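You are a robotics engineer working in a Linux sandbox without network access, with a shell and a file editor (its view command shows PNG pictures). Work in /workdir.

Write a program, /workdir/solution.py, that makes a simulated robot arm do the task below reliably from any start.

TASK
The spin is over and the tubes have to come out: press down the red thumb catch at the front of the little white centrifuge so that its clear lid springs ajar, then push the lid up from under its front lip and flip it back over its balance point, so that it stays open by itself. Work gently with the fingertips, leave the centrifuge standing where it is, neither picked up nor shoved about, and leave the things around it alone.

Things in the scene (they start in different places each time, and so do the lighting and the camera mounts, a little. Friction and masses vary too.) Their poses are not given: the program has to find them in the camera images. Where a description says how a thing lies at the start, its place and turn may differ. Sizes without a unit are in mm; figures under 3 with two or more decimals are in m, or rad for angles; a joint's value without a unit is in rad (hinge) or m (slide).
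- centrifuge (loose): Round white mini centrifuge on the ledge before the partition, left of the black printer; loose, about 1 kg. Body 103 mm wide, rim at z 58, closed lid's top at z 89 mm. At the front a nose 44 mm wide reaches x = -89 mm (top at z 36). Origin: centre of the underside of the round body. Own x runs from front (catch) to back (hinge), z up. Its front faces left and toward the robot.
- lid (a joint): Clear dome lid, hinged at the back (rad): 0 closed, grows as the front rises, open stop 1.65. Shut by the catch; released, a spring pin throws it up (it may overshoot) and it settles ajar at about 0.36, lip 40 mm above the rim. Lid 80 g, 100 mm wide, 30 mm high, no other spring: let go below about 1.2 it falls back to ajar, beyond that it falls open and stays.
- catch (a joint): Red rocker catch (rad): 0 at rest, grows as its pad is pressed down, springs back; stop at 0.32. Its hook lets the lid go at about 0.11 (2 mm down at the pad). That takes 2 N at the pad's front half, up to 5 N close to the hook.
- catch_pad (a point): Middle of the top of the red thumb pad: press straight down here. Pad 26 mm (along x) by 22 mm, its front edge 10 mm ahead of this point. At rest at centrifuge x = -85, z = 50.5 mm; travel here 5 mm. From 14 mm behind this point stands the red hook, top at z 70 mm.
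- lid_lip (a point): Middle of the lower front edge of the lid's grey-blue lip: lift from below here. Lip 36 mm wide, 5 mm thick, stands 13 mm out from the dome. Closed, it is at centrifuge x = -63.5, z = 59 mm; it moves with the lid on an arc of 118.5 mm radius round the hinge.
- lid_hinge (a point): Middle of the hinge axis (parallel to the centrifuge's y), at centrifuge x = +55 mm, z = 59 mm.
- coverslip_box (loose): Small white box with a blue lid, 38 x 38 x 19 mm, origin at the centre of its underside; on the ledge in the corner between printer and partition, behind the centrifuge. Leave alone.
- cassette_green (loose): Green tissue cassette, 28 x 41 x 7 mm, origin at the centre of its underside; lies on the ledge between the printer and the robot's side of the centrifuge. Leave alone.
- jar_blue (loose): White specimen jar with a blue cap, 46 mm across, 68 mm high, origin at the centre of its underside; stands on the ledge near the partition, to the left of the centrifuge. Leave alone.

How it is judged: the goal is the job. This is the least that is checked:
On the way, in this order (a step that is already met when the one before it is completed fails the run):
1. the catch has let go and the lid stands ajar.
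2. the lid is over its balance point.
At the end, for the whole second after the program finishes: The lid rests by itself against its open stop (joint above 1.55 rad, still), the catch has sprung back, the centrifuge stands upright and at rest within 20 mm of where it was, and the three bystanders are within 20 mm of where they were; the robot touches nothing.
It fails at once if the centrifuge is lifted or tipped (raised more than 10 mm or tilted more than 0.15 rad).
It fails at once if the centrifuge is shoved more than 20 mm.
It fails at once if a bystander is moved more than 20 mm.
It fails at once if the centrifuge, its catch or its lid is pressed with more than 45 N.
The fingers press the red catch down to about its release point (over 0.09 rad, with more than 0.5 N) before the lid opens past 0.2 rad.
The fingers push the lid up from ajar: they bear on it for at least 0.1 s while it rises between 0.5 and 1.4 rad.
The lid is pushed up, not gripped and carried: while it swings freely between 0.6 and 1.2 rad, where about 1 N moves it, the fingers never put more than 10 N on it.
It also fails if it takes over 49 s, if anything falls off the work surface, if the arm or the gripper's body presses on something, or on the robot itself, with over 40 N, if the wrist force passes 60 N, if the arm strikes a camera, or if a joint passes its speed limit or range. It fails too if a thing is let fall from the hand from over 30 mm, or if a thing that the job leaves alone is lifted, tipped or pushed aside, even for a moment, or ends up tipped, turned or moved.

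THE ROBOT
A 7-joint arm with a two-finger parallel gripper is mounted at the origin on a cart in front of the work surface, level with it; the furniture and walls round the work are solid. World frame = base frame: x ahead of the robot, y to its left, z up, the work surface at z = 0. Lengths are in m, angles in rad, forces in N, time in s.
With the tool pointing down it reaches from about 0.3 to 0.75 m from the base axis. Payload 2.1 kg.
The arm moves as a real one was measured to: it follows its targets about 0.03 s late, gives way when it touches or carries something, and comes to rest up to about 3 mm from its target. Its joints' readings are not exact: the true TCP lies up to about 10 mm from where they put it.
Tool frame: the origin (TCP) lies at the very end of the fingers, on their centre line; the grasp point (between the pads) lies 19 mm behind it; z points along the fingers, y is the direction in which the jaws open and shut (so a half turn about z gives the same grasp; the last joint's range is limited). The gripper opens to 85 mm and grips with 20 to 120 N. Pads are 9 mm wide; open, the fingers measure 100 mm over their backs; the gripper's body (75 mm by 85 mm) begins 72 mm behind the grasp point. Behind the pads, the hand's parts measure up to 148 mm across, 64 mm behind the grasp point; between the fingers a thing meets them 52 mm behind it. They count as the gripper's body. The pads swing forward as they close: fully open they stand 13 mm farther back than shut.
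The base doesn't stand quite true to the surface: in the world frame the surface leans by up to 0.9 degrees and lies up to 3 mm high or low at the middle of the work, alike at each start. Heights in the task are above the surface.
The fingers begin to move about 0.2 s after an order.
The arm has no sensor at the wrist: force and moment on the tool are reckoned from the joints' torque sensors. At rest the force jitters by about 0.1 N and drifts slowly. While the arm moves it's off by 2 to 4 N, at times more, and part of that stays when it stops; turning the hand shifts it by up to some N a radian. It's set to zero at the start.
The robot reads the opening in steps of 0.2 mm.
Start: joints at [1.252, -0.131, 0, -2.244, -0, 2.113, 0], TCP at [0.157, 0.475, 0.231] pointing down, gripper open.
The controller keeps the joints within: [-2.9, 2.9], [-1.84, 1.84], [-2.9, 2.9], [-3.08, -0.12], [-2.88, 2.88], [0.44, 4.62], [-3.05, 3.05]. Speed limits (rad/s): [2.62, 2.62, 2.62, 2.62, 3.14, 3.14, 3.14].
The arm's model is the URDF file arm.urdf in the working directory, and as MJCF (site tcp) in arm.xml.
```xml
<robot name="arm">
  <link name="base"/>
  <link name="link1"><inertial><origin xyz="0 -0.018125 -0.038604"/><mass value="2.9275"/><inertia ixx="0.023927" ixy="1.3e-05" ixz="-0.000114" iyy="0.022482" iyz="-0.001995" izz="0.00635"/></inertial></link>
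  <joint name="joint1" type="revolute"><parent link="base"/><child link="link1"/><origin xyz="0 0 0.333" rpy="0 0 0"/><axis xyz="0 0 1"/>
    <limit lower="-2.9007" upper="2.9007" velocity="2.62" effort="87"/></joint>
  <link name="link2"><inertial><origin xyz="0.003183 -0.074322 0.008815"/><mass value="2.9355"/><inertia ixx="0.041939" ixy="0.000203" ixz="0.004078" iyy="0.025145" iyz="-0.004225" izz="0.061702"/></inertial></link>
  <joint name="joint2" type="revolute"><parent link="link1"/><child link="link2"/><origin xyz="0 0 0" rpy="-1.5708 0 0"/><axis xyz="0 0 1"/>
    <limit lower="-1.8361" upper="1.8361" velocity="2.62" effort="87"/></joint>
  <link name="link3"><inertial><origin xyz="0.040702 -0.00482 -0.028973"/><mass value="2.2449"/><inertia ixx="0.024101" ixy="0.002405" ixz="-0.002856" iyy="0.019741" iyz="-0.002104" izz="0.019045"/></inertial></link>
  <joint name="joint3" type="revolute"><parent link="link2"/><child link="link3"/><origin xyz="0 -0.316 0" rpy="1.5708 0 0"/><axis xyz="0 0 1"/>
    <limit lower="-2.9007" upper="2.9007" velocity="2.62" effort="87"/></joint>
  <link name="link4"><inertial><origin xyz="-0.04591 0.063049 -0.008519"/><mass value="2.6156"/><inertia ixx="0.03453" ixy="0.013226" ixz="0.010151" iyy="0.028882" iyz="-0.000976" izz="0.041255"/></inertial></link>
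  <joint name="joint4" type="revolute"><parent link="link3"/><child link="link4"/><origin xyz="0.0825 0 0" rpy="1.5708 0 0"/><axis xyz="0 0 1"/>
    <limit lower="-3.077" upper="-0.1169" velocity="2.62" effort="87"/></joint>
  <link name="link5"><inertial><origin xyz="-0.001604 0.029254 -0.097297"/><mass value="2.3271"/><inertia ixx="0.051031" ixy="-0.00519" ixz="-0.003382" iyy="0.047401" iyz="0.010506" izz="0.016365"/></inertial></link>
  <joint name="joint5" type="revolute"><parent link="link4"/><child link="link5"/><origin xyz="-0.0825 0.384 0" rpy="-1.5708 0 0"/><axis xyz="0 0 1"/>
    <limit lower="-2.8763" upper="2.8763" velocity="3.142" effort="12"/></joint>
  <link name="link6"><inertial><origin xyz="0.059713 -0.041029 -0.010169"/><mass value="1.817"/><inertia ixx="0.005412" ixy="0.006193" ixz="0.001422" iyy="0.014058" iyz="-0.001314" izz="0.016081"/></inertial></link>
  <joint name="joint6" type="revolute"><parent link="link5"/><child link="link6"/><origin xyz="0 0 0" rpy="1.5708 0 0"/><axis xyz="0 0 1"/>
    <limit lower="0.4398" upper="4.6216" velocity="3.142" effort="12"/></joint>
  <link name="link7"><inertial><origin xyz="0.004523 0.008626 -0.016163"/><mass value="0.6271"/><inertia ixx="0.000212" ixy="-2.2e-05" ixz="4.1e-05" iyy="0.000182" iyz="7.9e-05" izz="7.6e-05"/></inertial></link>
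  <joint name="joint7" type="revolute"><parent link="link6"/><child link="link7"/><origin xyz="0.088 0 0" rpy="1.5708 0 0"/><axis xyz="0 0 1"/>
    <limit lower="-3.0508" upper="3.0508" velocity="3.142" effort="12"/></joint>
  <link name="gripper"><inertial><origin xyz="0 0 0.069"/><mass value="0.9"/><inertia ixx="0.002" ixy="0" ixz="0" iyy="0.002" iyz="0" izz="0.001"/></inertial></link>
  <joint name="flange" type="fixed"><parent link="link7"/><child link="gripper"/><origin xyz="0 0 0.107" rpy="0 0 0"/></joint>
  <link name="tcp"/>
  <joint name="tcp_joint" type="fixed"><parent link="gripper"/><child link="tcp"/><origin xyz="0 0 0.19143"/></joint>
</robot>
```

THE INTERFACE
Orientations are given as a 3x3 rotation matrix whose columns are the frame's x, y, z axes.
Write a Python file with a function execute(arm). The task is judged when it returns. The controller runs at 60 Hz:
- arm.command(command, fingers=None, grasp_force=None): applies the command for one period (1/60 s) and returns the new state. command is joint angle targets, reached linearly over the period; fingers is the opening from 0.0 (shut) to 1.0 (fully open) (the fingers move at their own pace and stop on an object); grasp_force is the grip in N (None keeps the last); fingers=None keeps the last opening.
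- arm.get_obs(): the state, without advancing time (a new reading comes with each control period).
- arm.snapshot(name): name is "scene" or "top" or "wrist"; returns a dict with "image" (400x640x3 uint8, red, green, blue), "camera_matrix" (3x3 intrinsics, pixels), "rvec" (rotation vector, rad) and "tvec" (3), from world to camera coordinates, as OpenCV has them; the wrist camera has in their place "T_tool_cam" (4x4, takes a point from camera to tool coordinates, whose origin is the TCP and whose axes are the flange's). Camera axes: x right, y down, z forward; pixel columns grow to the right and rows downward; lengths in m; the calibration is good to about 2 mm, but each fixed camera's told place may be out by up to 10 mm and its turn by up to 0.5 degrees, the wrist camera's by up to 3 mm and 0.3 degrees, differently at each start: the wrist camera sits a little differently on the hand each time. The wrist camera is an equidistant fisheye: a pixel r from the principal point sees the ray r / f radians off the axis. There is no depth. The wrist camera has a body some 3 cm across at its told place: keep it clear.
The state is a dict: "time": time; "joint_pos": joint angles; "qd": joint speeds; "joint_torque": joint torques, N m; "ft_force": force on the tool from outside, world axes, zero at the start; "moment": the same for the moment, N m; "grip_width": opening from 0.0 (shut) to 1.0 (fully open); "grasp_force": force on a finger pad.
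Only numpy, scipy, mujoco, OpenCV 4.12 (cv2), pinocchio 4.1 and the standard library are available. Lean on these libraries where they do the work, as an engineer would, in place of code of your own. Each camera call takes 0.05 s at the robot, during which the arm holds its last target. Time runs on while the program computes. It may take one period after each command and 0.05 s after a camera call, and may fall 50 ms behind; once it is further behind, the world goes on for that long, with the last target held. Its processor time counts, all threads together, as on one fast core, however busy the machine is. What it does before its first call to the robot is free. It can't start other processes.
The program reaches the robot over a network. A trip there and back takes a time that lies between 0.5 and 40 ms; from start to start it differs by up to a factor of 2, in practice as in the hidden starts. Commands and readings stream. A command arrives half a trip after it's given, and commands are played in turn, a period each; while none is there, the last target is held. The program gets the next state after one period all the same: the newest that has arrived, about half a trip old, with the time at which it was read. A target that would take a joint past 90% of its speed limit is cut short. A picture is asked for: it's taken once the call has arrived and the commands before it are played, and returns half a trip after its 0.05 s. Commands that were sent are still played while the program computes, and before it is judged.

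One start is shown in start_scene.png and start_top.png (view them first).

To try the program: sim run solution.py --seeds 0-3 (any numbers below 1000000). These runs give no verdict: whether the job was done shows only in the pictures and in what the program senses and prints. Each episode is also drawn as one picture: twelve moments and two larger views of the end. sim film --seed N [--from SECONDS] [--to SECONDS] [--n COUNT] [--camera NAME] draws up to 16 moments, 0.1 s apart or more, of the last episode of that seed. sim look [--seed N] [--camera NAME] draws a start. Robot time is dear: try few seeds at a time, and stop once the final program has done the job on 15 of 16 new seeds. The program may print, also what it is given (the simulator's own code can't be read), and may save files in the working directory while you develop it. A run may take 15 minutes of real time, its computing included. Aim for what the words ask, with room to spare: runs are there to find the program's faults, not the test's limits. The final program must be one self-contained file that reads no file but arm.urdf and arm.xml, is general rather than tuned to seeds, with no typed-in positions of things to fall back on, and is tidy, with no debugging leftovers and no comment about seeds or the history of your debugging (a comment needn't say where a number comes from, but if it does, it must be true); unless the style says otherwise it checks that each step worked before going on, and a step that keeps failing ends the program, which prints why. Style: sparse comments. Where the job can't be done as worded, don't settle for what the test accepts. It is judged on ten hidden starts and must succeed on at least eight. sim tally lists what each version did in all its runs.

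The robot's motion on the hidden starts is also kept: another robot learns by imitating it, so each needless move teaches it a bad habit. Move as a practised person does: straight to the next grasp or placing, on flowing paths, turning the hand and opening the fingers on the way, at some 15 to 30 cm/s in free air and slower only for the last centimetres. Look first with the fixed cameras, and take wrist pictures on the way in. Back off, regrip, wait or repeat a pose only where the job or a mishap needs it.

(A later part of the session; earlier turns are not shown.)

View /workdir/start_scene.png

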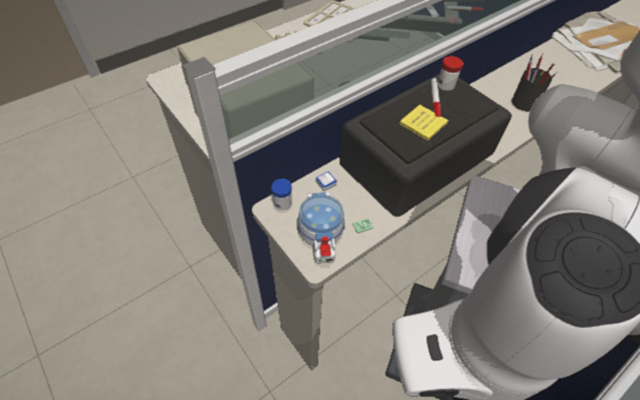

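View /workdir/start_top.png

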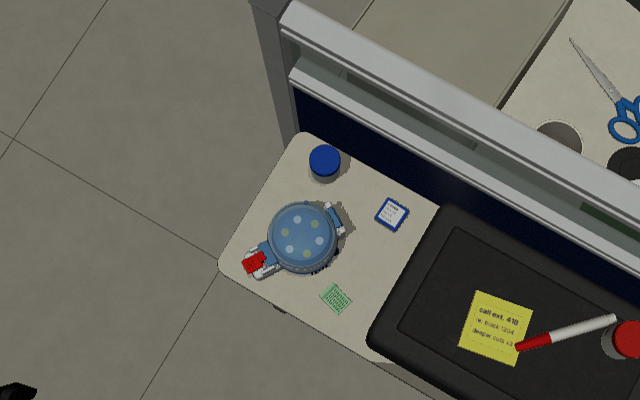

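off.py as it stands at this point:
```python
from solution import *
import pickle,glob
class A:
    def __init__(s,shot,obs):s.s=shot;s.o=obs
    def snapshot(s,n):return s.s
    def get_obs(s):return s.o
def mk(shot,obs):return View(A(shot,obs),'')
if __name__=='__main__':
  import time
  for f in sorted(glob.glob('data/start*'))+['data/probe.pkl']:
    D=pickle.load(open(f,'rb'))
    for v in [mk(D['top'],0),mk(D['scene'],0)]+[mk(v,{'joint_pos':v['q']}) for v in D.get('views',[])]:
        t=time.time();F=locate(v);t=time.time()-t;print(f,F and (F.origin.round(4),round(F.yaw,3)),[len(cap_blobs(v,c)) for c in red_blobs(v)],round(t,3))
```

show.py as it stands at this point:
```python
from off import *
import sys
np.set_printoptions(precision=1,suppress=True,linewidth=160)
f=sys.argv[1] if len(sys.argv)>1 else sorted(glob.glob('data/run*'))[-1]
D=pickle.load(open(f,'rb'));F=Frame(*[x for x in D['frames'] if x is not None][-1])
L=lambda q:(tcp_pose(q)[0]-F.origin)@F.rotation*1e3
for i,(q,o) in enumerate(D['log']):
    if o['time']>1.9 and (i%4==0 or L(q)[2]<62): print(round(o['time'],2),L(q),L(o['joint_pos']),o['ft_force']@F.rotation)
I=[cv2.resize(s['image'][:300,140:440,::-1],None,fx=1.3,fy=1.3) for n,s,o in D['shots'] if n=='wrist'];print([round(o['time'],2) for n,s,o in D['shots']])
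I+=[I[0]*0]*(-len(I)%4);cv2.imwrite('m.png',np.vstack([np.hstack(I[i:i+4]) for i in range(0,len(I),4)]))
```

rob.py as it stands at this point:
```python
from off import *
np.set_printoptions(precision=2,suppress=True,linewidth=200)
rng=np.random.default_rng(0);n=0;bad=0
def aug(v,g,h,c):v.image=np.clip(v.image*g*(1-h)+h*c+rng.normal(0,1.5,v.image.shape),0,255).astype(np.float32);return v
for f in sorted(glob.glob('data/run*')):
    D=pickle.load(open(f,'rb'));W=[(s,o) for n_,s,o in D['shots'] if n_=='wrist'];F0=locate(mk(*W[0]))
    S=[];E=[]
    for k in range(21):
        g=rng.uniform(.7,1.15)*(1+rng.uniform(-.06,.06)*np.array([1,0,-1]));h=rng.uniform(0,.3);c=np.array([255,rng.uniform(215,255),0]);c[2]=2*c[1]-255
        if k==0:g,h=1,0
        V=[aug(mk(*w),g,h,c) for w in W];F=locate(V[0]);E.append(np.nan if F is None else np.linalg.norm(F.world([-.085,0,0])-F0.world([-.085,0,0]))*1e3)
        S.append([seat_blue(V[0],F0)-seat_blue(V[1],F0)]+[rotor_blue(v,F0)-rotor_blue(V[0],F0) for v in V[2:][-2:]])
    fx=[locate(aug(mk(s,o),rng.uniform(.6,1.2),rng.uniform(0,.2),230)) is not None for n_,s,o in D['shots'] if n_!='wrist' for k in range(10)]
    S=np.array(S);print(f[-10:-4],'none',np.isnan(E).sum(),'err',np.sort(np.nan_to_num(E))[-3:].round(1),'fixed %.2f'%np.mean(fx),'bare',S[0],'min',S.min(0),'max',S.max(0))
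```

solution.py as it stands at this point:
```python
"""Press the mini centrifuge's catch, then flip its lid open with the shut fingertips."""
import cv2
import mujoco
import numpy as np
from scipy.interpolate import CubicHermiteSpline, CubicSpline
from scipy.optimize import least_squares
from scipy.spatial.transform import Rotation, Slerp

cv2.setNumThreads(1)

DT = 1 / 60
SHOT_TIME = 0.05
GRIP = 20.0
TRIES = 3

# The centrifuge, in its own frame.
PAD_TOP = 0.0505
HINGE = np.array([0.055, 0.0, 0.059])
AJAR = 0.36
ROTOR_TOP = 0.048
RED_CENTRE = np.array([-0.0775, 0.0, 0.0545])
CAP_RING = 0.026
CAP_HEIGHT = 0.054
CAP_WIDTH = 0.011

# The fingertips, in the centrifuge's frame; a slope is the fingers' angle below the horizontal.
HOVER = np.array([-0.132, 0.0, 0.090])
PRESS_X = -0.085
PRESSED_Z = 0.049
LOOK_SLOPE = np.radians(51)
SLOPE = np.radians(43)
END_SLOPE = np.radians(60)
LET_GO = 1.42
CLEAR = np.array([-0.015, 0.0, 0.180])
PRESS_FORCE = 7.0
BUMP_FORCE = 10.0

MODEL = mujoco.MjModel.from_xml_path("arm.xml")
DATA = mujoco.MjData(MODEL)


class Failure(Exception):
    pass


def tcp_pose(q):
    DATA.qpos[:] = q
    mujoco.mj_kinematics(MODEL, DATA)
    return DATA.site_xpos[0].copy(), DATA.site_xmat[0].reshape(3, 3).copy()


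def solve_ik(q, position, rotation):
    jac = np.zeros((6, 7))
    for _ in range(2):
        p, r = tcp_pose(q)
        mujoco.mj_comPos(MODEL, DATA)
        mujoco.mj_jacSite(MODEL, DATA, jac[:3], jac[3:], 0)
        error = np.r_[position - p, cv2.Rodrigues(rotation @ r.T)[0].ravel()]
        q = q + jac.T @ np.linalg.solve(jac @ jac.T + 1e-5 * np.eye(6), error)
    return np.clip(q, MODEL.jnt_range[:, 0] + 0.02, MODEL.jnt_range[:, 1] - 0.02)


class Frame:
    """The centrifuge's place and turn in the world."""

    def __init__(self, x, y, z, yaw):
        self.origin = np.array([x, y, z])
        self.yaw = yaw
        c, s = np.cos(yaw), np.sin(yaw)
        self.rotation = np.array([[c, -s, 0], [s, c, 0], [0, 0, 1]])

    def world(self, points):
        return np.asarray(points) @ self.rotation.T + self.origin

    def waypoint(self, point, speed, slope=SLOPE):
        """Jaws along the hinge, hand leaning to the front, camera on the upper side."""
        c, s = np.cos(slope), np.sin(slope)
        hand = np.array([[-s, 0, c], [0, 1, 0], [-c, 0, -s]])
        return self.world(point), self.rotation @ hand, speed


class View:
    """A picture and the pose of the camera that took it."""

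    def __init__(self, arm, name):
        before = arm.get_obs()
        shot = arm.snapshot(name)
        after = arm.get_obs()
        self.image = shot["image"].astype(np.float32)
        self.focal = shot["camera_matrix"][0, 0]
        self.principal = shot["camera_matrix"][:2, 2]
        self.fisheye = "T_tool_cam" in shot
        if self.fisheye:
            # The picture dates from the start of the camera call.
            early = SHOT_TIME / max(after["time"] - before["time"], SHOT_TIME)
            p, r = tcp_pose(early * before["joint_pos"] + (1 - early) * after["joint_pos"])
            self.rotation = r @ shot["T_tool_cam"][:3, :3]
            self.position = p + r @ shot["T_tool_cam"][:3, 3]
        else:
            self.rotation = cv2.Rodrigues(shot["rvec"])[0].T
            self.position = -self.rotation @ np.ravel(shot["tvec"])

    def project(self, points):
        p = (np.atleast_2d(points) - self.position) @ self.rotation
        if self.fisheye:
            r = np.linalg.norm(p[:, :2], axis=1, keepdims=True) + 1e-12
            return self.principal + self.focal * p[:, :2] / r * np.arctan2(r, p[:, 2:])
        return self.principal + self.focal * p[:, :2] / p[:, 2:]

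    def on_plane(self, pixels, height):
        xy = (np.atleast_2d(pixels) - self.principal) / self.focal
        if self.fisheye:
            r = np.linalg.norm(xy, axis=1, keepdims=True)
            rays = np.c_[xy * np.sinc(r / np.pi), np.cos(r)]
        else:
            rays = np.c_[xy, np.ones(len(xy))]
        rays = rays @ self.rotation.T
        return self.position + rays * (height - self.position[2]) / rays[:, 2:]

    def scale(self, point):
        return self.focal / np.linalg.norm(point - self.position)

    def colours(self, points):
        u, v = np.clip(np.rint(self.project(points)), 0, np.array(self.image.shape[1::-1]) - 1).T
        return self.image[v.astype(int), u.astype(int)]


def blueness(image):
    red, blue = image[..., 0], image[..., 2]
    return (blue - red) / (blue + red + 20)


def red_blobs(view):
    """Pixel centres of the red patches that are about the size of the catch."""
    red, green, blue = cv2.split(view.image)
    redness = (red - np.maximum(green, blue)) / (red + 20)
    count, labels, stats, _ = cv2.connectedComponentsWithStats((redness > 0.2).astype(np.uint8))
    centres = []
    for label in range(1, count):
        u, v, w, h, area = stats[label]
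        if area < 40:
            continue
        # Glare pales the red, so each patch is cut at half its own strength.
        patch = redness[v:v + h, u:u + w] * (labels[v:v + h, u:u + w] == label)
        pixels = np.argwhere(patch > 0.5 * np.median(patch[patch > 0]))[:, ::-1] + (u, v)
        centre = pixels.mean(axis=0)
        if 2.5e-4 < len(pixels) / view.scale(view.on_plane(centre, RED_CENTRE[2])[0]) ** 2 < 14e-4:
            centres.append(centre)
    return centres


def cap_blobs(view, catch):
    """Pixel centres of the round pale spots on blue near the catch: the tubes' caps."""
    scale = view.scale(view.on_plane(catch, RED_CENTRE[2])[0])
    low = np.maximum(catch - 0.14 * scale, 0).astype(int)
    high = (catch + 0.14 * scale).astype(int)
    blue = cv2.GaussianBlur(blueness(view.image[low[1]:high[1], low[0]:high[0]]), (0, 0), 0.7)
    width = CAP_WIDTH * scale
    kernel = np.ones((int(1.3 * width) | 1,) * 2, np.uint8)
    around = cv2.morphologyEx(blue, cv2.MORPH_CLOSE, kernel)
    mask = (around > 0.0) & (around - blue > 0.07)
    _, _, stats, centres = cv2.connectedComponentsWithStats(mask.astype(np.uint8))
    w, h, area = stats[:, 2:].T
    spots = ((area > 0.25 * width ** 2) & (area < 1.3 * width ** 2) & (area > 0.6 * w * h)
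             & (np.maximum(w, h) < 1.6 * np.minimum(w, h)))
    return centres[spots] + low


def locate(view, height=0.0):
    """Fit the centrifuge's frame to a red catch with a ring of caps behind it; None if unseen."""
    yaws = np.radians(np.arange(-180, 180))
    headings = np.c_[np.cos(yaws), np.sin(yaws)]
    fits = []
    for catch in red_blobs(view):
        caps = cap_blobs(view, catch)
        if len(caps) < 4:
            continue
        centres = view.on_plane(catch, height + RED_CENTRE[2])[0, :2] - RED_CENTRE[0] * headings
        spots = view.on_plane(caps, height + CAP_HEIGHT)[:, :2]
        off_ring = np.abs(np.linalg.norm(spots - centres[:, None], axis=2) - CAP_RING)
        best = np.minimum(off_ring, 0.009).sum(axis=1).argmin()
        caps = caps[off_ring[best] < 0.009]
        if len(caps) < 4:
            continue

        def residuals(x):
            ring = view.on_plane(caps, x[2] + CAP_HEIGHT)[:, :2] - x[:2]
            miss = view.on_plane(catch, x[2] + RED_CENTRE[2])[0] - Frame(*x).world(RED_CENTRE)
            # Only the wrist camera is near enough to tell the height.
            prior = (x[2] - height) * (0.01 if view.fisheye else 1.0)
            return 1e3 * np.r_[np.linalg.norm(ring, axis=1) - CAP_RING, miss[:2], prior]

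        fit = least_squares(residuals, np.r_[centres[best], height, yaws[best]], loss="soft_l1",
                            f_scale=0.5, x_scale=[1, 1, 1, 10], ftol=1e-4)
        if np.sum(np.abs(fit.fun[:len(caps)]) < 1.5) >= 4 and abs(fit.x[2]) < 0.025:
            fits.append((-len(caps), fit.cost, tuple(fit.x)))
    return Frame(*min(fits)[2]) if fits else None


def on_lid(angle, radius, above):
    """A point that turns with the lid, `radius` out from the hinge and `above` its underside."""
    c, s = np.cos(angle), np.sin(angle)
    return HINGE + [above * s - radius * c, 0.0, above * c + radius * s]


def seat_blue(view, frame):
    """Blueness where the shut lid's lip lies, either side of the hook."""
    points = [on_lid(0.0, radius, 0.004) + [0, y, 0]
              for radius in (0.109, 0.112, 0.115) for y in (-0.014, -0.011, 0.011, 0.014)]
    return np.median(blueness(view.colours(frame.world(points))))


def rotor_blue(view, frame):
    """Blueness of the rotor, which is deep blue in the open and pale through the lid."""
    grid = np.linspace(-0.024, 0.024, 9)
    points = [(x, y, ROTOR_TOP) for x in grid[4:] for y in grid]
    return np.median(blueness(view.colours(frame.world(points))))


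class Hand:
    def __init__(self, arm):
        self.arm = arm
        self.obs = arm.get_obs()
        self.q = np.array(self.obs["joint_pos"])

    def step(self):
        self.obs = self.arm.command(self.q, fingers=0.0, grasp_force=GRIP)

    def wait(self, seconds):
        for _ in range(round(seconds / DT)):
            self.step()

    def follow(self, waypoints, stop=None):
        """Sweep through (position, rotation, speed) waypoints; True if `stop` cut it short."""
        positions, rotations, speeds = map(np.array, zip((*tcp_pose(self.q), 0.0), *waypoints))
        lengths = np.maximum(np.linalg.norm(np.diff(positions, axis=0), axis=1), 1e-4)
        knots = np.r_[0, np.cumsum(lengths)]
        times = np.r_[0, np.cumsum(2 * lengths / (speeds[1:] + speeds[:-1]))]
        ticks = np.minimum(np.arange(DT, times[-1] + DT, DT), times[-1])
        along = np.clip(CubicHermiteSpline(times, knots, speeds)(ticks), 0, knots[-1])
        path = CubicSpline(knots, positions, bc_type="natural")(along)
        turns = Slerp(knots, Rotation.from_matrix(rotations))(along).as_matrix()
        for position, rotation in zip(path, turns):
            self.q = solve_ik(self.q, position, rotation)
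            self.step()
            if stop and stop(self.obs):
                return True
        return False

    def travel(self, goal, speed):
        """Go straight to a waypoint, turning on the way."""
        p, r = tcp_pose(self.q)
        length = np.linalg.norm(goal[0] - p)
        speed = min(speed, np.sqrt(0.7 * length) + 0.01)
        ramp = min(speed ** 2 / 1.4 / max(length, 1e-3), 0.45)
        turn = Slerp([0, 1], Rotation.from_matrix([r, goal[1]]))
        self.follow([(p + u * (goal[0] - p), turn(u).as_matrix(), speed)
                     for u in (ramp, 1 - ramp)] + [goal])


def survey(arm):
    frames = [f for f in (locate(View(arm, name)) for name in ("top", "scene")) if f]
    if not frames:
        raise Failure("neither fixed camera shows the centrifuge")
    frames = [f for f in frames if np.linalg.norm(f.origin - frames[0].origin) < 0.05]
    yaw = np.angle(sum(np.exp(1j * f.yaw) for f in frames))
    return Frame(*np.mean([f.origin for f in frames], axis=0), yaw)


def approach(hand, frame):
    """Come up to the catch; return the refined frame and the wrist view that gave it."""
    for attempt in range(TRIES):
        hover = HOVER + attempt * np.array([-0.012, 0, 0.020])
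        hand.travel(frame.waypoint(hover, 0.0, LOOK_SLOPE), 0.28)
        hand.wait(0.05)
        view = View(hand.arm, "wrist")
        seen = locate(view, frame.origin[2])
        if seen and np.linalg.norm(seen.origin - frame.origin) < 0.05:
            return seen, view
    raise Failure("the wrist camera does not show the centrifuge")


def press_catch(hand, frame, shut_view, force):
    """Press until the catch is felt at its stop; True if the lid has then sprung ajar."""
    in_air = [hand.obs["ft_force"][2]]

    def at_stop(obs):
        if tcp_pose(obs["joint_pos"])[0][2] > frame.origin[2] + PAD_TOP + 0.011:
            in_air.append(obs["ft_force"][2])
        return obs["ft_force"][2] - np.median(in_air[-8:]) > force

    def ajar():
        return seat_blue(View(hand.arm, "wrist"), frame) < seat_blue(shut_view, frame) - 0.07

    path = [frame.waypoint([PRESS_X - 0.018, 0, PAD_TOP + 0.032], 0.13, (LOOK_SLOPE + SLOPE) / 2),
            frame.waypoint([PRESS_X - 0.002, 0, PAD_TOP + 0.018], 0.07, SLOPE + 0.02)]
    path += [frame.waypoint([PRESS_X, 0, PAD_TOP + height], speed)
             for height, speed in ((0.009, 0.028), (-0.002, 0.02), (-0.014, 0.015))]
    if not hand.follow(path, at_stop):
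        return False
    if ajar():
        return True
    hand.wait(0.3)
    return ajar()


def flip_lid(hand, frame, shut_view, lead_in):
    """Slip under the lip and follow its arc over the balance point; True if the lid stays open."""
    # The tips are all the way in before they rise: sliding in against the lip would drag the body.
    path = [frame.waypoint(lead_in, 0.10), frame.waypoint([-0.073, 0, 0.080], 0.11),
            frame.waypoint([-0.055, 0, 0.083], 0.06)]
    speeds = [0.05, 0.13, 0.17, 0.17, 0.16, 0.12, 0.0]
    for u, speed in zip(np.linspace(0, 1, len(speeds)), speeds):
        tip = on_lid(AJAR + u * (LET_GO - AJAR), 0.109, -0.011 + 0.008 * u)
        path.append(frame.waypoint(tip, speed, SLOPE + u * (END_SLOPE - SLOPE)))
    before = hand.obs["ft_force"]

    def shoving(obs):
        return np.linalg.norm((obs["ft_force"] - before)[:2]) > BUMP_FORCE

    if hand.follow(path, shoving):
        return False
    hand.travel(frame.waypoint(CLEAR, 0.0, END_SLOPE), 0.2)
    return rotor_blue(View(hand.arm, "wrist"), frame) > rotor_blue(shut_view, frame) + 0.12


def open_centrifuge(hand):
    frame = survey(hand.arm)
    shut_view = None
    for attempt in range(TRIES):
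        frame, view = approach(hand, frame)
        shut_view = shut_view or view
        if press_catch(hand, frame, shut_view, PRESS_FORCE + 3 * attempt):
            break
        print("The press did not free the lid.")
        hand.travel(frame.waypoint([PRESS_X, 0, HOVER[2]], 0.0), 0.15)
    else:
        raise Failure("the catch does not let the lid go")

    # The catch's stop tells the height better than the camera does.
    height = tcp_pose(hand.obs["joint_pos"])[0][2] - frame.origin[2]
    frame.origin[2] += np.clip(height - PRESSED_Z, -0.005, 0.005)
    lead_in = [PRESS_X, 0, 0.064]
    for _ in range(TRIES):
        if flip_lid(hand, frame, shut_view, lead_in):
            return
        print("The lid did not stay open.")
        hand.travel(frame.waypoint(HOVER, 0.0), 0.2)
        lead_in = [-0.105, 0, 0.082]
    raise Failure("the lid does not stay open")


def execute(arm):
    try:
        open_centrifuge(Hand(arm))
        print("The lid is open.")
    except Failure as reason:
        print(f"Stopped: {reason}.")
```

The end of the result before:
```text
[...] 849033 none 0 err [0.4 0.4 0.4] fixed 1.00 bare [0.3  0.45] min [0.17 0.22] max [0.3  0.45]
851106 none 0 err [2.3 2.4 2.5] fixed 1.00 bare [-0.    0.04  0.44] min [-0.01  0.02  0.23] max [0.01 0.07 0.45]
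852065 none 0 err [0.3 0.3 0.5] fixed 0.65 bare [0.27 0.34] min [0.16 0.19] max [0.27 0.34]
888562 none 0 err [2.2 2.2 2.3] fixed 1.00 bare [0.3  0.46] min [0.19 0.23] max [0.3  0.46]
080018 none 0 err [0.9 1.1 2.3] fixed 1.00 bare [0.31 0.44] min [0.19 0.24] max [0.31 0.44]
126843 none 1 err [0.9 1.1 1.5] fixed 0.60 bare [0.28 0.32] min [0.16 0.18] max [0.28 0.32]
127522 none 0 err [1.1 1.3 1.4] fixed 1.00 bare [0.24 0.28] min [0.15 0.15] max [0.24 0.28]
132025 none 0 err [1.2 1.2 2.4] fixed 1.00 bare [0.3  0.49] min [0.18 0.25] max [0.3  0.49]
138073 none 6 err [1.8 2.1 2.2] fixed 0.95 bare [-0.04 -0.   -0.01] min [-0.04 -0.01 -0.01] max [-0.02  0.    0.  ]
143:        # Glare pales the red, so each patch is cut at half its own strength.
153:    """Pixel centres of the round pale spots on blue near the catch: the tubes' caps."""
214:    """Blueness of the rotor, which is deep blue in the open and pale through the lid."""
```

```bash
cd /workdir; python3 - <<'E'
from off import *
print([locate(mk(s,o)) is not None for f in sorted(glob.glob('data/run*')) for n,s,o in pickle.load(open(f,'rb'))['shots'] if n!='wrist'].count(False),'fixed-camera misses')
E
cat solution.py tail.py > dev.py; sim run dev.py --seeds 301 | grep -v drawn; sim tally | tail -2;  python3 show.py | awk '$1>1.9 && $1<4.6' | awk 'NR%2' | cut -c1-90
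```

```text
0 fixed-camera misses
seed 301: ran (16.07 s)
  peaks (forces smoothed over 0.04 s; joint_speed as a share of its limit): {'wrist_N': 6.83, 'joint_speed': 0.36}
  printed:
    The lid did not stay open.
    The lid did not stay open.
    The lid did not stay open.
    Stopped: the lid does not stay open.
    data/run_220332014.pkl [[0.4526, 0.1377, 0.0, -0.6583], [0.4558, 0.1563, -0.0001, -0.6647], [0.4589, 0.1493, -0.0053, -0.6722]]
1 run
version 12, dev.py: 1 runs, on seeds 301; peak wrist force 7 N, highest fall 0 mm, largest shift of a thing to be left alone 2 mm
The program as it stands hasn't run.
1.93 [-133.8   -6.    95.1] [-133.8   -6.5   95. ] [4.5 0.8 2. ]
2.07 [-129.8   -5.    93.7] [-132.8   -6.4   94.6] [ 4.3 -0.3  2.8]
2.2 [-121.9   -3.    90.8] [-125.7   -5.3   92.3] [4.6 0.4 2.5]
2.33 [-110.    -0.7   85.9] [-114.4   -2.8   87.8] [2.3 1.5 1. ]
2.47 [-95.3   0.2  77.9] [-99.7  -1.3  81.1] [2.1 1.6 0.7]
2.6 [-87.2   0.   69. ] [-87.5  -2.   70.8] [3.9 2.1 2.3]
2.73 [-85.2  -0.   61.7] [-85.   -1.7  62.1] [3.9 0.9 3.4]
2.77 [-85.1  -0.   60.4] [-85.   -1.4  60.6] [4.  0.2 3.3]
2.8 [-85.    0.   59.4] [-85.1  -1.2  59.3] [ 3.9 -0.3  3.7]
2.83 [-84.9   0.   58.5] [-85.2  -1.   58.2] [ 3.7 -0.8  3.1]
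2.87 [-84.9   0.   57.5] [-85.2  -1.   57.3] [ 3.5 -0.7  3.1]
2.9 [-84.9   0.   56.7] [-85.1  -1.   56.6] [ 3.3 -0.5  3.1]
2.93 [-84.9   0.   55.8] [-85.   -1.1  56.1] [ 3.7 -0.4  3.2]
2.97 [-84.9   0.   55. ] [-84.9  -1.1  55.8] [ 3.1 -0.9  3.5]
3.0 [-84.9   0.   54.1] [-84.8  -1.   55.4] [ 2.3 -1.5  4.9]
3.03 [-84.9   0.   53.3] [-84.9  -1.   55. ] [ 2.4 -1.5  5.8]
3.07 [-84.9   0.   52.5] [-85.   -1.1  54.4] [ 2.7 -1.5  5.9]
3.1 [-84.9   0.   51.8] [-85.2  -1.1  53.7] [ 2.6 -1.3  5.6]
3.13 [-84.9   0.   51. ] [-85.3  -1.   53. ] [ 1.6 -1.4  5.5]
3.17 [-85.    0.   50.3] [-85.4  -1.1  52.1] [ 1.2 -1.4  5.2]
3.2 [-85.    0.   49.6] [-85.5  -1.1  51.3] [ 0.8 -1.3  5.2]
3.23 [-85.    0.   48.9] [-85.6  -1.   50.5] [ 0.8 -0.6  5.4]
3.27 [-85.   -0.   48.3] [-85.6  -1.   49.7] [ 0.8 -0.6  5.5]
3.3 [-85.   -0.   47.6] [-85.6  -1.   49. ] [ 0.9 -0.8  5.2]
3.33 [-85.   -0.   46.9] [-85.6  -1.   48.4] [-0.9 -2.1  9.4]
3.43 [-85.   -0.   46.7] [-85.5  -0.3  48.6] [ 0.8 -1.7  7.3]
3.47 [-85.1  -0.   47. ] [-85.5  -0.3  48.6] [ 0.6 -1.8  7.3]
3.5 [-85.1  -0.   47.7] [-85.5  -0.3  48.6] [ 0.6 -1.9  7.4]
3.53 [-85.3  -0.   48.6] [-85.5  -0.3  48.6] [ 0.6 -2.1  7.3]
3.57 [-85.4  -0.   50. ] [-85.5  -0.2  48.7] [ 0.9 -2.1  6.2]
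3.6 [-85.5  -0.   51.6] [-85.5   0.   49. ] [ 1.5 -2.   4.5]
3.63 [-85.7  -0.   53.6] [-85.4   0.4  49.7] [ 1.7 -1.7  4. ]
3.67 [-85.7  -0.   55.9] [-85.4   0.7  50.9] [ 1.6 -2.1  3.3]
3.7 [-85.7  -0.   58.6] [-85.2   0.9  52.9] [ 2.  -1.5  2.2]
3.73 [-85.3  -0.   61.6] [-84.9   1.1  55.5] [2.8 0.3 1.2]
3.87 [-79.5   0.   74.7] [-82.9   2.5  70.5] [4.4 1.4 2.2]
4.0 [-67.   -0.   80.3] [-71.9   0.5  82.1] [4.7 0.6 3.8]
4.13 [-56.2  -0.   81.7] [-57.4  -1.2  81.5] [ 6.5 -2.2  2. ]
4.27 [-50.7  -0.   86.6] [-51.1  -0.9  82.7] [ 4.1 -0.7  1.3]
4.4 [-46.7  -0.   95.8] [-48.6   1.8  90.6] [3.3 0.8 0.8]
4.53 [-41.2  -0.  111. ] [-43.2   1.8 104.7] [4.9 1.1 0.3]
```

View /workdir/m.png

```bash
cd /workdir; python3 - <<'E'
from off import *
D=pickle.load(open('data/run_220332014.pkl','rb'));F=Frame(*D['frames'][-1])
for n,s,o in D['shots'][2:]:
    v=mk(s,o);print(o['time'],seat_blue(v,F),rotor_blue(v,F),v.colours(F.world([[0.01,0,.048],[0.005,0.012,.048],[0.012,-.012,.048]])).tolist())
E
```

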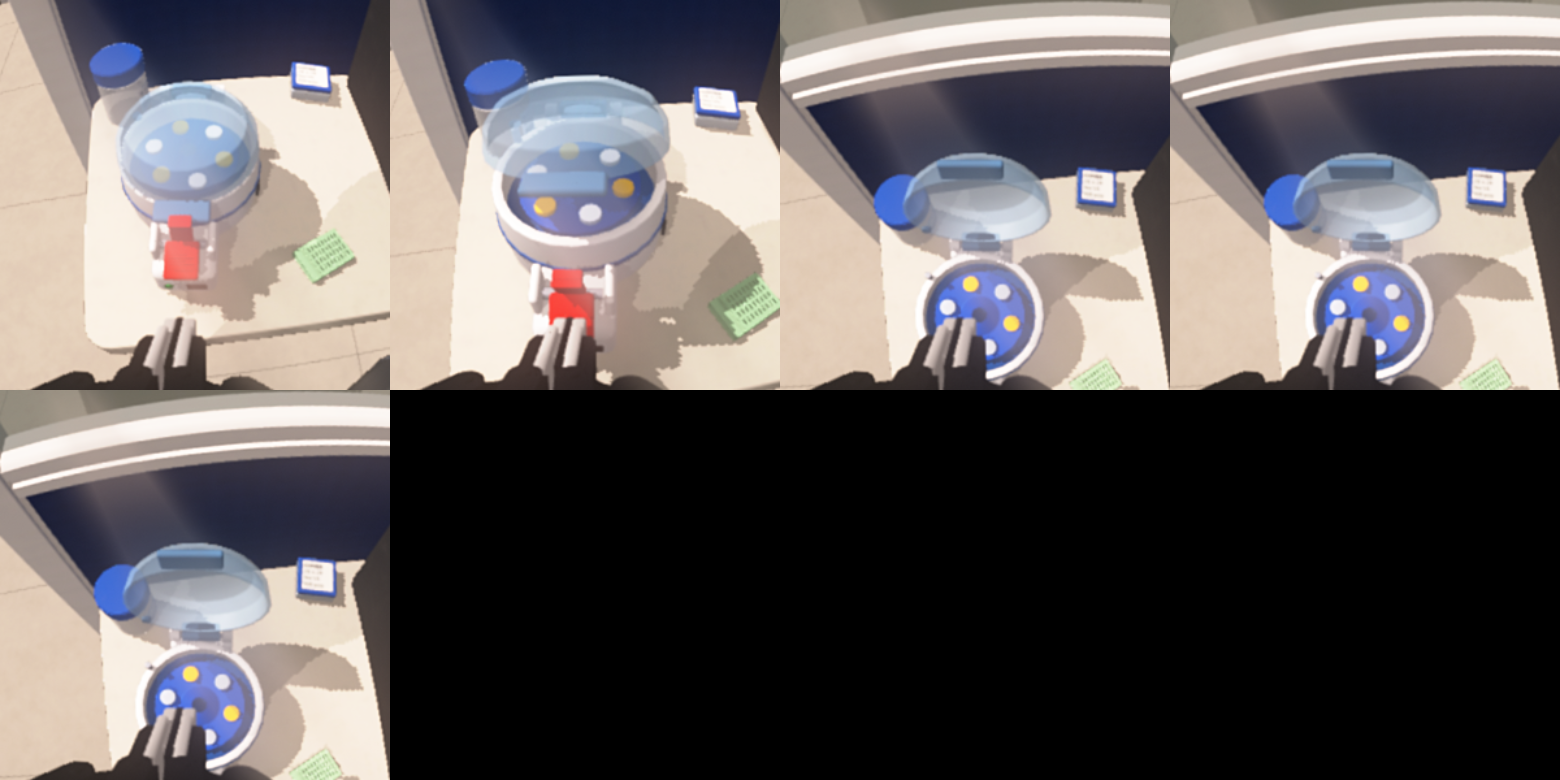

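```text
1.8667 0.08859719 0.12895377 [[170.0, 191.0, 220.0], [174.0, 194.0, 226.0], [156.0, 185.0, 223.0]]
3.4167 -0.060054645 0.15039578 [[143.0, 170.0, 206.0], [151.0, 175.0, 209.0], [136.0, 165.0, 201.0]]
5.9333 -0.02778016 0.22023809 [[114.0, 119.0, 178.0], [86.0, 120.0, 231.0], [121.0, 126.0, 195.0]]
9.8333 -0.028304406 0.22155689 [[114.0, 119.0, 177.0], [86.0, 121.0, 231.0], [120.0, 126.0, 194.0]]
13.7333 -0.028571429 0.22155689 [[115.0, 119.0, 178.0], [85.0, 121.0, 231.0], [120.0, 125.0, 194.0]]
```

```bash
cd /workdir; python3 - <<'E'
s=open('solution.py').read()
a=s.index("def rotor_blue");b=s.index("class Hand")
s=s[:a]+'''def rotor_contrast(view, frame):
    """Yellow caps against the blue rotor, in its rear half: vivid in the open, faint under the lid."""
    grid = np.linspace(-0.032, 0.032, 33)
    points = [(x, y, CAP_HEIGHT) for x in grid[16:] for y in grid if np.hypot(x, y) <= 0.032]
    red, _, blue = view.colours(frame.world(points)).T
    return np.ptp(np.percentile(blue - red, [2, 90])) / np.percentile(np.maximum(red, blue), 90)


'''+s[b:]
s=s.replace('''    return rotor_blue(View(hand.arm, "wrist"), frame) > rotor_blue(shut_view, frame) + 0.12''','''    return rotor_contrast(View(hand.arm, "wrist"), frame) > 1.8 * rotor_contrast(shut_view, frame)''').replace("ROTOR_TOP = 0.048\n","")
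s=s.replace("Yellow caps against the blue rotor, in its rear half: vivid in the open, faint under the lid.","Yellow caps against the rotor's blue rear half: vivid when bare, faint under the lid.")
open('solution.py','w').write(s)
r=open('rob.py').read()
r=r.replace("rotor_blue(v,F0)-rotor_blue(V[0],F0)","rotor_contrast(v,F0)/rotor_contrast(V[0],F0)")
open('rob.py','w').write(r)
E
python3 rob.py
```

```text
604748 none 0 err [0.2 0.3 1.2] fixed 1.00 bare [0.3  5.27 5.28] min [0.15 4.95 4.96] max [0.31 5.37 5.39]
695510 none 0 err [0.4 0.5 0.5] fixed 1.00 bare [0.3  5.55] min [0.18 5.1 ] max [0.3  5.83]
696219 none 0 err [0.6 0.6 0.8] fixed 1.00 bare [0.25 4.6 ] min [0.13 4.24] max [0.25 4.69]
696501 none 0 err [0.9 1.  1. ] fixed 1.00 bare [0.3  5.16] min [0.19 4.61] max [0.3  5.35]
698163 none 0 err [0.4 0.5 0.6] fixed 0.85 bare [0.29 4.45] min [0.19 4.29] max [0.29 4.64]
707485 none 0 err [0.4 0.5 0.5] fixed 0.85 bare [0.32 4.75] min [0.19 4.46] max [0.32 5.08]
807232 none 0 err [0.3 0.4 0.5] fixed 0.80 bare [0.02 0.95 3.68] min [0.   0.94 3.59] max [0.02 0.99 4.17]
848939 none 0 err [0.8 0.8 2.4] fixed 1.00 bare [0.26 4.77] min [0.15 4.29] max [0.26 4.78]
849033 none 0 err [0.4 0.4 0.4] fixed 1.00 bare [0.3  5.18] min [0.17 4.66] max [0.3  5.28]
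851106 none 0 err [2.3 2.4 2.5] fixed 1.00 bare [-0.    1.02  4.77] min [-0.01  1.    4.49] max [0.01 1.11 5.12]
852065 none 0 err [0.3 0.3 0.5] fixed 0.65 bare [0.27 4.81] min [0.16 4.41] max [0.27 5.03]
888562 none 0 err [2.2 2.2 2.3] fixed 1.00 bare [0.3  4.87] min [0.19 4.49] max [0.3  5.15]
080018 none 0 err [0.9 1.1 2.3] fixed 1.00 bare [0.31 5.  ] min [0.19 4.75] max [0.31 5.18]
126843 none 1 err [0.9 1.1 1.5] fixed 0.60 bare [0.28 3.59] min [0.16 3.48] max [0.28 3.71]
127522 none 0 err [1.1 1.3 1.4] fixed 1.00 bare [0.24 3.61] min [0.15 3.49] max [0.24 3.72]
132025 none 0 err [1.2 1.2 2.4] fixed 1.00 bare [0.3  6.27] min [0.18 5.2 ] max [0.3  6.51]
138073 none 6 err [1.8 2.1 2.2] fixed 0.95 bare [-0.04  0.97  0.98] min [-0.04  0.91  0.93] max [-0.02  1.    0.99]
332014 none 3 err [1.2 1.3 1.5] fixed 1.00 bare [0.15 3.85 3.83] min [0.08 3.35 3.32] max [0.15 3.87 3.94]
```

```bash
cd /workdir; sed -i 's/> 1.8 \* rotor_contrast/> 2 * rotor_contrast/' solution.py; sim run solution.py --seeds 400-407 | grep -v -e drawn -e printed; sim tally | tail -1
```

```text
seed 400: ran (7.31 s)
  peaks (forces smoothed over 0.04 s; joint_speed as a share of its limit): {'wrist_N': 6.37, 'joint_speed': 0.24}
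    The lid is open.
seed 401: ran (7.44 s)
  peaks (forces smoothed over 0.04 s; joint_speed as a share of its limit): {'wrist_N': 7.2, 'joint_speed': 0.35}
    The lid is open.
seed 402: ran (7.1 s)
  peaks (forces smoothed over 0.04 s; joint_speed as a share of its limit): {'wrist_N': 7.76, 'joint_speed': 0.24}
    The lid is open.
seed 403: ran (7.47 s)
  peaks (forces smoothed over 0.04 s; joint_speed as a share of its limit): {'wrist_N': 10.23, 'joint_speed': 0.31}
    The lid is open.
seed 404: ran (7.52 s)
  peaks (forces smoothed over 0.04 s; joint_speed as a share of its limit): {'wrist_N': 7.48, 'joint_speed': 0.28}
    The lid is open.
seed 405: ran (7.47 s)
  peaks (forces smoothed over 0.04 s; joint_speed as a share of its limit): {'wrist_N': 10.24, 'joint_speed': 0.39}
    The lid is open.
seed 406: ran (7.15 s)
  peaks (forces smoothed over 0.04 s; joint_speed as a share of its limit): {'wrist_N': 8.14, 'joint_speed': 0.3}
    The lid is open.
seed 407: ran (7.44 s)
  peaks (forces smoothed over 0.04 s; joint_speed as a share of its limit): {'wrist_N': 7.43, 'joint_speed': 0.24}
    The lid is open.
8 run
version 13, solution.py as it stands: 8 runs, on seeds 400-407; peak wrist force 10 N, highest fall 0 mm, largest shift of a thing to be left alone 2 mm
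```

```bash
cd /workdir; sim run solution.py --seeds 408-415 | grep -v -e drawn -e printed; sim tally | tail -1; python3 - <<'E'
import cv2,glob,numpy as np
T=[]
for s in range(400,416):
    im=cv2.imread(glob.glob(f'pics/film_*_{s}.png')[0]);t=im[790:1040,730:1100].copy();cv2.putText(t,str(s),(4,20),0,.6,(0,255,255),2);T.append(t)
cv2.imwrite('m.png',np.vstack([np.hstack(T[i:i+4]) for i in (0,4,8,12)]))
E
sed -n '1,40p;195,400p' solution.py; python3 -m pyflakes solution.py 2>&1 | head -3
```

View /workdir/m.png

```text
seed 408: ran (7.17 s)
  peaks (forces smoothed over 0.04 s; joint_speed as a share of its limit): {'wrist_N': 6.59, 'joint_speed': 0.25}
    The lid is open.
seed 409: ran (7.29 s)
  peaks (forces smoothed over 0.04 s; joint_speed as a share of its limit): {'wrist_N': 7.31, 'joint_speed': 0.33}
    The lid is open.
seed 410: ran (7.34 s)
  peaks (forces smoothed over 0.04 s; joint_speed as a share of its limit): {'wrist_N': 6.51, 'joint_speed': 0.24}
    The lid is open.
seed 411: ran (7.38 s)
  peaks (forces smoothed over 0.04 s; joint_speed as a share of its limit): {'wrist_N': 6.54, 'joint_speed': 0.27}
    The lid is open.
seed 412: ran (7.52 s)
  peaks (forces smoothed over 0.04 s; joint_speed as a share of its limit): {'wrist_N': 6.9, 'joint_speed': 0.26}
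    The lid is open.
seed 413: ran (7.35 s)
  peaks (forces smoothed over 0.04 s; joint_speed as a share of its limit): {'wrist_N': 6.61, 'joint_speed': 0.24}
    The lid is open.
seed 414: ran (7.24 s)
  peaks (forces smoothed over 0.04 s; joint_speed as a share of its limit): {'wrist_N': 6.11, 'joint_speed': 0.26}
    The lid is open.
seed 415: ran (7.11 s)
  peaks (forces smoothed over 0.04 s; joint_speed as a share of its limit): {'wrist_N': 7.79, 'joint_speed': 0.26}
    The lid is open.
8 run
version 13, solution.py as it stands: 16 runs, on seeds 400-415; peak wrist force 10 N, highest fall 0 mm, largest shift of a thing to be left alone 2 mm
"""Press the mini centrifuge's catch, then flip its lid open with the shut fingertips."""
import cv2
import mujoco
import numpy as np
from scipy.interpolate import CubicHermiteSpline, CubicSpline
from scipy.optimize import least_squares
from scipy.spatial.transform import Rotation, Slerp

cv2.setNumThreads(1)

DT = 1 / 60
SHOT_TIME = 0.05
GRIP = 20.0
TRIES = 3

# The centrifuge, in its own frame.
PAD_TOP = 0.0505
HINGE = np.array([0.055, 0.0, 0.059])
AJAR = 0.36
RED_CENTRE = np.array([-0.0775, 0.0, 0.0545])
CAP_RING = 0.026
CAP_HEIGHT = 0.054
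CAP_WIDTH = 0.011

# The fingertips, in the centrifuge's frame; a slope is the fingers' angle below the horizontal.
HOVER = np.array([-0.132, 0.0, 0.090])
PRESS_X = -0.085
PRESSED_Z = 0.049
LOOK_SLOPE = np.radians(51)
SLOPE = np.radians(43)
END_SLOPE = np.radians(60)
LET_GO = 1.42
CLEAR = np.array([-0.015, 0.0, 0.180])
PRESS_FORCE = 7.0
BUMP_FORCE = 10.0

MODEL = mujoco.MjModel.from_xml_path("arm.xml")
DATA = mujoco.MjData(MODEL)


            fits.append((-len(caps), fit.cost, tuple(fit.x)))
    return Frame(*min(fits)[2]) if fits else None


def on_lid(angle, radius, above):
    """A point that turns with the lid, `radius` out from the hinge and `above` its underside."""
    c, s = np.cos(angle), np.sin(angle)
    return HINGE + [above * s - radius * c, 0.0, above * c + radius * s]


def seat_blue(view, frame):
    """Blueness where the shut lid's lip lies, either side of the hook."""
    points = [on_lid(0.0, radius, 0.004) + [0, y, 0]
              for radius in (0.109, 0.112, 0.115) for y in (-0.014, -0.011, 0.011, 0.014)]
    return np.median(blueness(view.colours(frame.world(points))))


def rotor_contrast(view, frame):
    """Yellow caps against the rotor's blue rear half: vivid when bare, faint under the lid."""
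    grid = np.linspace(-0.032, 0.032, 33)
    points = [(x, y, CAP_HEIGHT) for x in grid[16:] for y in grid if np.hypot(x, y) <= 0.032]
    red, _, blue = view.colours(frame.world(points)).T
    return np.ptp(np.percentile(blue - red, [2, 90])) / np.percentile(np.maximum(red, blue), 90)


class Hand:
    def __init__(self, arm):
        self.arm = arm
        self.obs = arm.get_obs()
        self.q = np.array(self.obs["joint_pos"])

    def step(self):
        self.obs = self.arm.command(self.q, fingers=0.0, grasp_force=GRIP)

    def wait(self, seconds):
        for _ in range(round(seconds / DT)):
            self.step()

    def follow(self, waypoints, stop=None):
        """Sweep through (position, rotation, speed) waypoints; True if `stop` cut it short."""
        positions, rotations, speeds = map(np.array, zip((*tcp_pose(self.q), 0.0), *waypoints))
        lengths = np.maximum(np.linalg.norm(np.diff(positions, axis=0), axis=1), 1e-4)
        knots = np.r_[0, np.cumsum(lengths)]
        times = np.r_[0, np.cumsum(2 * lengths / (speeds[1:] + speeds[:-1]))]
        ticks = np.minimum(np.arange(DT, times[-1] + DT, DT), times[-1])
        along = np.clip(CubicHermiteSpline(times, knots, speeds)(ticks), 0, knots[-1])
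        path = CubicSpline(knots, positions, bc_type="natural")(along)
        turns = Slerp(knots, Rotation.from_matrix(rotations))(along).as_matrix()
        for position, rotation in zip(path, turns):
            self.q = solve_ik(self.q, position, rotation)
            self.step()
            if stop and stop(self.obs):
                return True
        return False

    def travel(self, goal, speed):
        """Go straight to a waypoint, turning on the way."""
        p, r = tcp_pose(self.q)
        length = np.linalg.norm(goal[0] - p)
        speed = min(speed, np.sqrt(0.7 * length) + 0.01)
        ramp = min(speed ** 2 / 1.4 / max(length, 1e-3), 0.45)
        turn = Slerp([0, 1], Rotation.from_matrix([r, goal[1]]))
        self.follow([(p + u * (goal[0] - p), turn(u).as_matrix(), speed)
                     for u in (ramp, 1 - ramp)] + [goal])


def survey(arm):
    frames = [f for f in (locate(View(arm, name)) for name in ("top", "scene")) if f]
    if not frames:
        raise Failure("neither fixed camera shows the centrifuge")
    frames = [f for f in frames if np.linalg.norm(f.origin - frames[0].origin) < 0.05]
    yaw = np.angle(sum(np.exp(1j * f.yaw) for f in frames))
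    return Frame(*np.mean([f.origin for f in frames], axis=0), yaw)


def approach(hand, frame):
    """Come up to the catch; return the refined frame and the wrist view that gave it."""
    for attempt in range(TRIES):
        hover = HOVER + attempt * np.array([-0.012, 0, 0.020])
        hand.travel(frame.waypoint(hover, 0.0, LOOK_SLOPE), 0.28)
        hand.wait(0.05)
        view = View(hand.arm, "wrist")
        seen = locate(view, frame.origin[2])
        if seen and np.linalg.norm(seen.origin - frame.origin) < 0.05:
            return seen, view
    raise Failure("the wrist camera does not show the centrifuge")


def press_catch(hand, frame, shut_view, force):
    """Press until the catch is felt at its stop; True if the lid has then sprung ajar."""
    in_air = [hand.obs["ft_force"][2]]

    def at_stop(obs):
        if tcp_pose(obs["joint_pos"])[0][2] > frame.origin[2] + PAD_TOP + 0.011:
            in_air.append(obs["ft_force"][2])
        return obs["ft_force"][2] - np.median(in_air[-8:]) > force

    def ajar():
        return seat_blue(View(hand.arm, "wrist"), frame) < seat_blue(shut_view, frame) - 0.07

    path = [frame.waypoint([PRESS_X - 0.018, 0, PAD_TOP + 0.032], 0.13, (LOOK_SLOPE + SLOPE) / 2),
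            frame.waypoint([PRESS_X - 0.002, 0, PAD_TOP + 0.018], 0.07, SLOPE + 0.02)]
    path += [frame.waypoint([PRESS_X, 0, PAD_TOP + height], speed)
             for height, speed in ((0.009, 0.028), (-0.002, 0.02), (-0.014, 0.015))]
    if not hand.follow(path, at_stop):
        return False
    if ajar():
        return True
    hand.wait(0.3)
    return ajar()


def flip_lid(hand, frame, shut_view, lead_in):
    """Slip under the lip and follow its arc over the balance point; True if the lid stays open."""
    # The tips are all the way in before they rise: sliding in against the lip would drag the body.
    path = [frame.waypoint(lead_in, 0.10), frame.waypoint([-0.073, 0, 0.080], 0.11),
            frame.waypoint([-0.055, 0, 0.083], 0.06)]
    speeds = [0.05, 0.13, 0.17, 0.17, 0.16, 0.12, 0.0]
    for u, speed in zip(np.linspace(0, 1, len(speeds)), speeds):
        tip = on_lid(AJAR + u * (LET_GO - AJAR), 0.109, -0.011 + 0.008 * u)
        path.append(frame.waypoint(tip, speed, SLOPE + u * (END_SLOPE - SLOPE)))
    before = hand.obs["ft_force"]

    def shoving(obs):
        return np.linalg.norm((obs["ft_force"] - before)[:2]) > BUMP_FORCE

    if hand.follow(path, shoving):
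        return False
    hand.travel(frame.waypoint(CLEAR, 0.0, END_SLOPE), 0.2)
    return rotor_contrast(View(hand.arm, "wrist"), frame) > 2 * rotor_contrast(shut_view, frame)


def open_centrifuge(hand):
    frame = survey(hand.arm)
    shut_view = None
    for attempt in range(TRIES):
        frame, view = approach(hand, frame)
        shut_view = shut_view or view
        if press_catch(hand, frame, shut_view, PRESS_FORCE + 3 * attempt):
            break
        print("The press did not free the lid.")
        hand.travel(frame.waypoint([PRESS_X, 0, HOVER[2]], 0.0), 0.15)
    else:
        raise Failure("the catch does not let the lid go")

    # The catch's stop tells the height better than the camera does.
    height = tcp_pose(hand.obs["joint_pos"])[0][2] - frame.origin[2]
    frame.origin[2] += np.clip(height - PRESSED_Z, -0.005, 0.005)
    lead_in = [PRESS_X, 0, 0.064]
    for _ in range(TRIES):
        if flip_lid(hand, frame, shut_view, lead_in):
            return
        print("The lid did not stay open.")
        hand.travel(frame.waypoint(HOVER, 0.0), 0.2)
        lead_in = [-0.105, 0, 0.082]
    raise Failure("the lid does not stay open")


def execute(arm):
    try:
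        open_centrifuge(Hand(arm))
        print("The lid is open.")
    except Failure as reason:
        print(f"Stopped: {reason}.")
```

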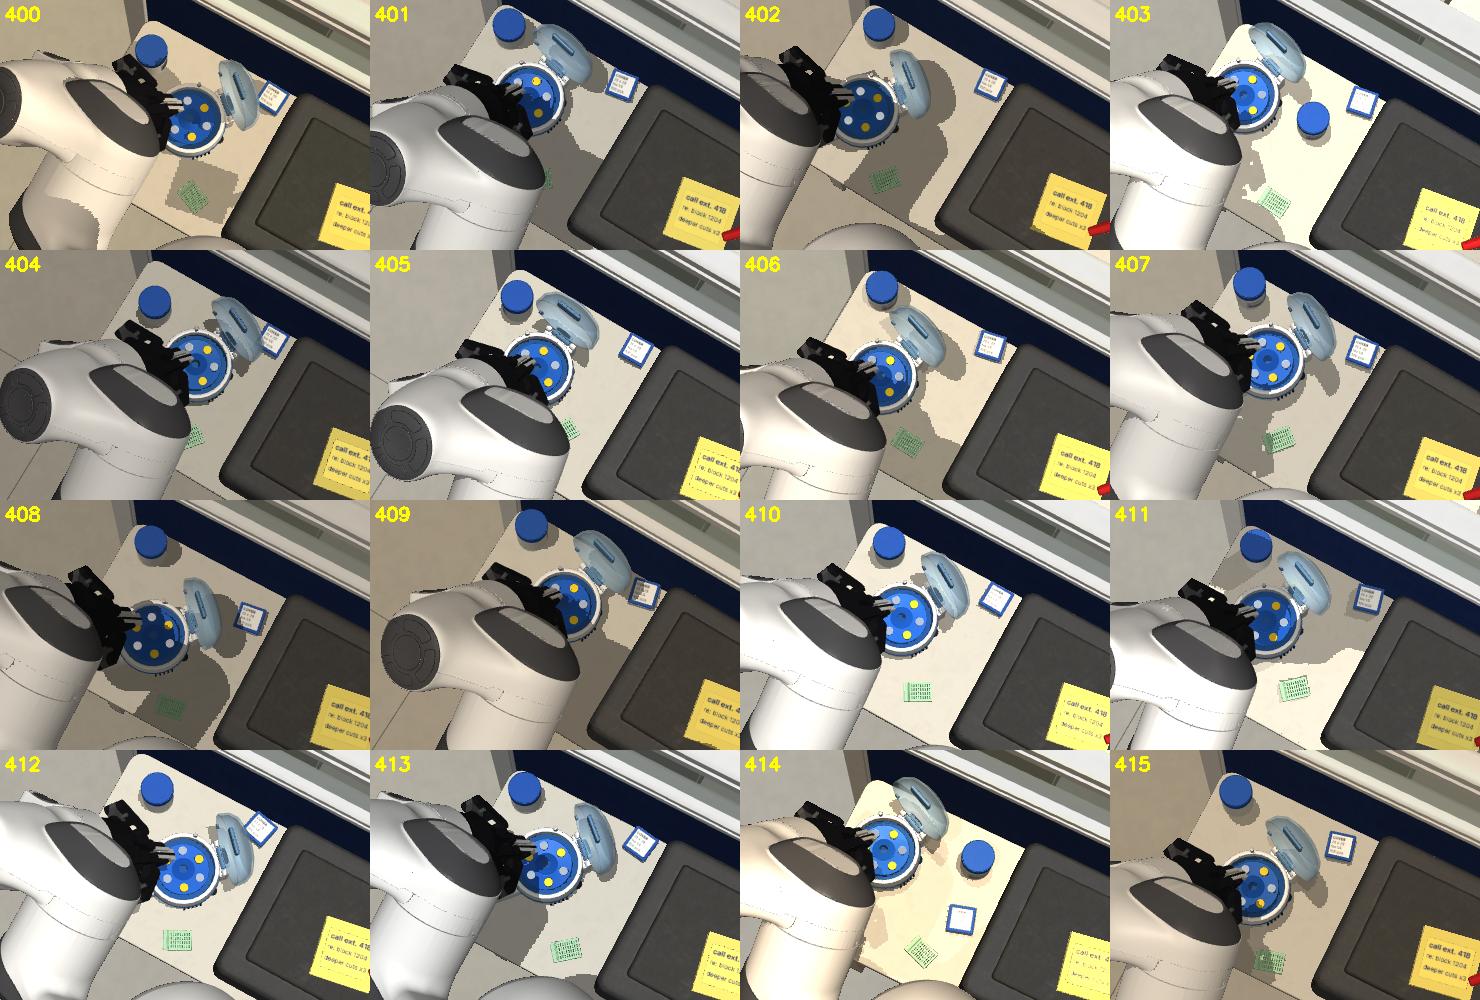

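```bash
cd /workdir; rm -rf old data __pycache__ an.py dev.py fault.py lib.py off.py probe.py rob.py shift.py show.py stats.py tail.py v1.py v8.py vis.py m.png z.png; ls; sim tally | tail -1
```

```text
arm.urdf
arm.xml
pics
solution.py
start_scene.png
start_top.png
version 13, solution.py as it stands: 16 runs, on seeds 400-415; peak wrist force 10 N, highest fall 0 mm, largest shift of a thing to be left alone 2 mm
```

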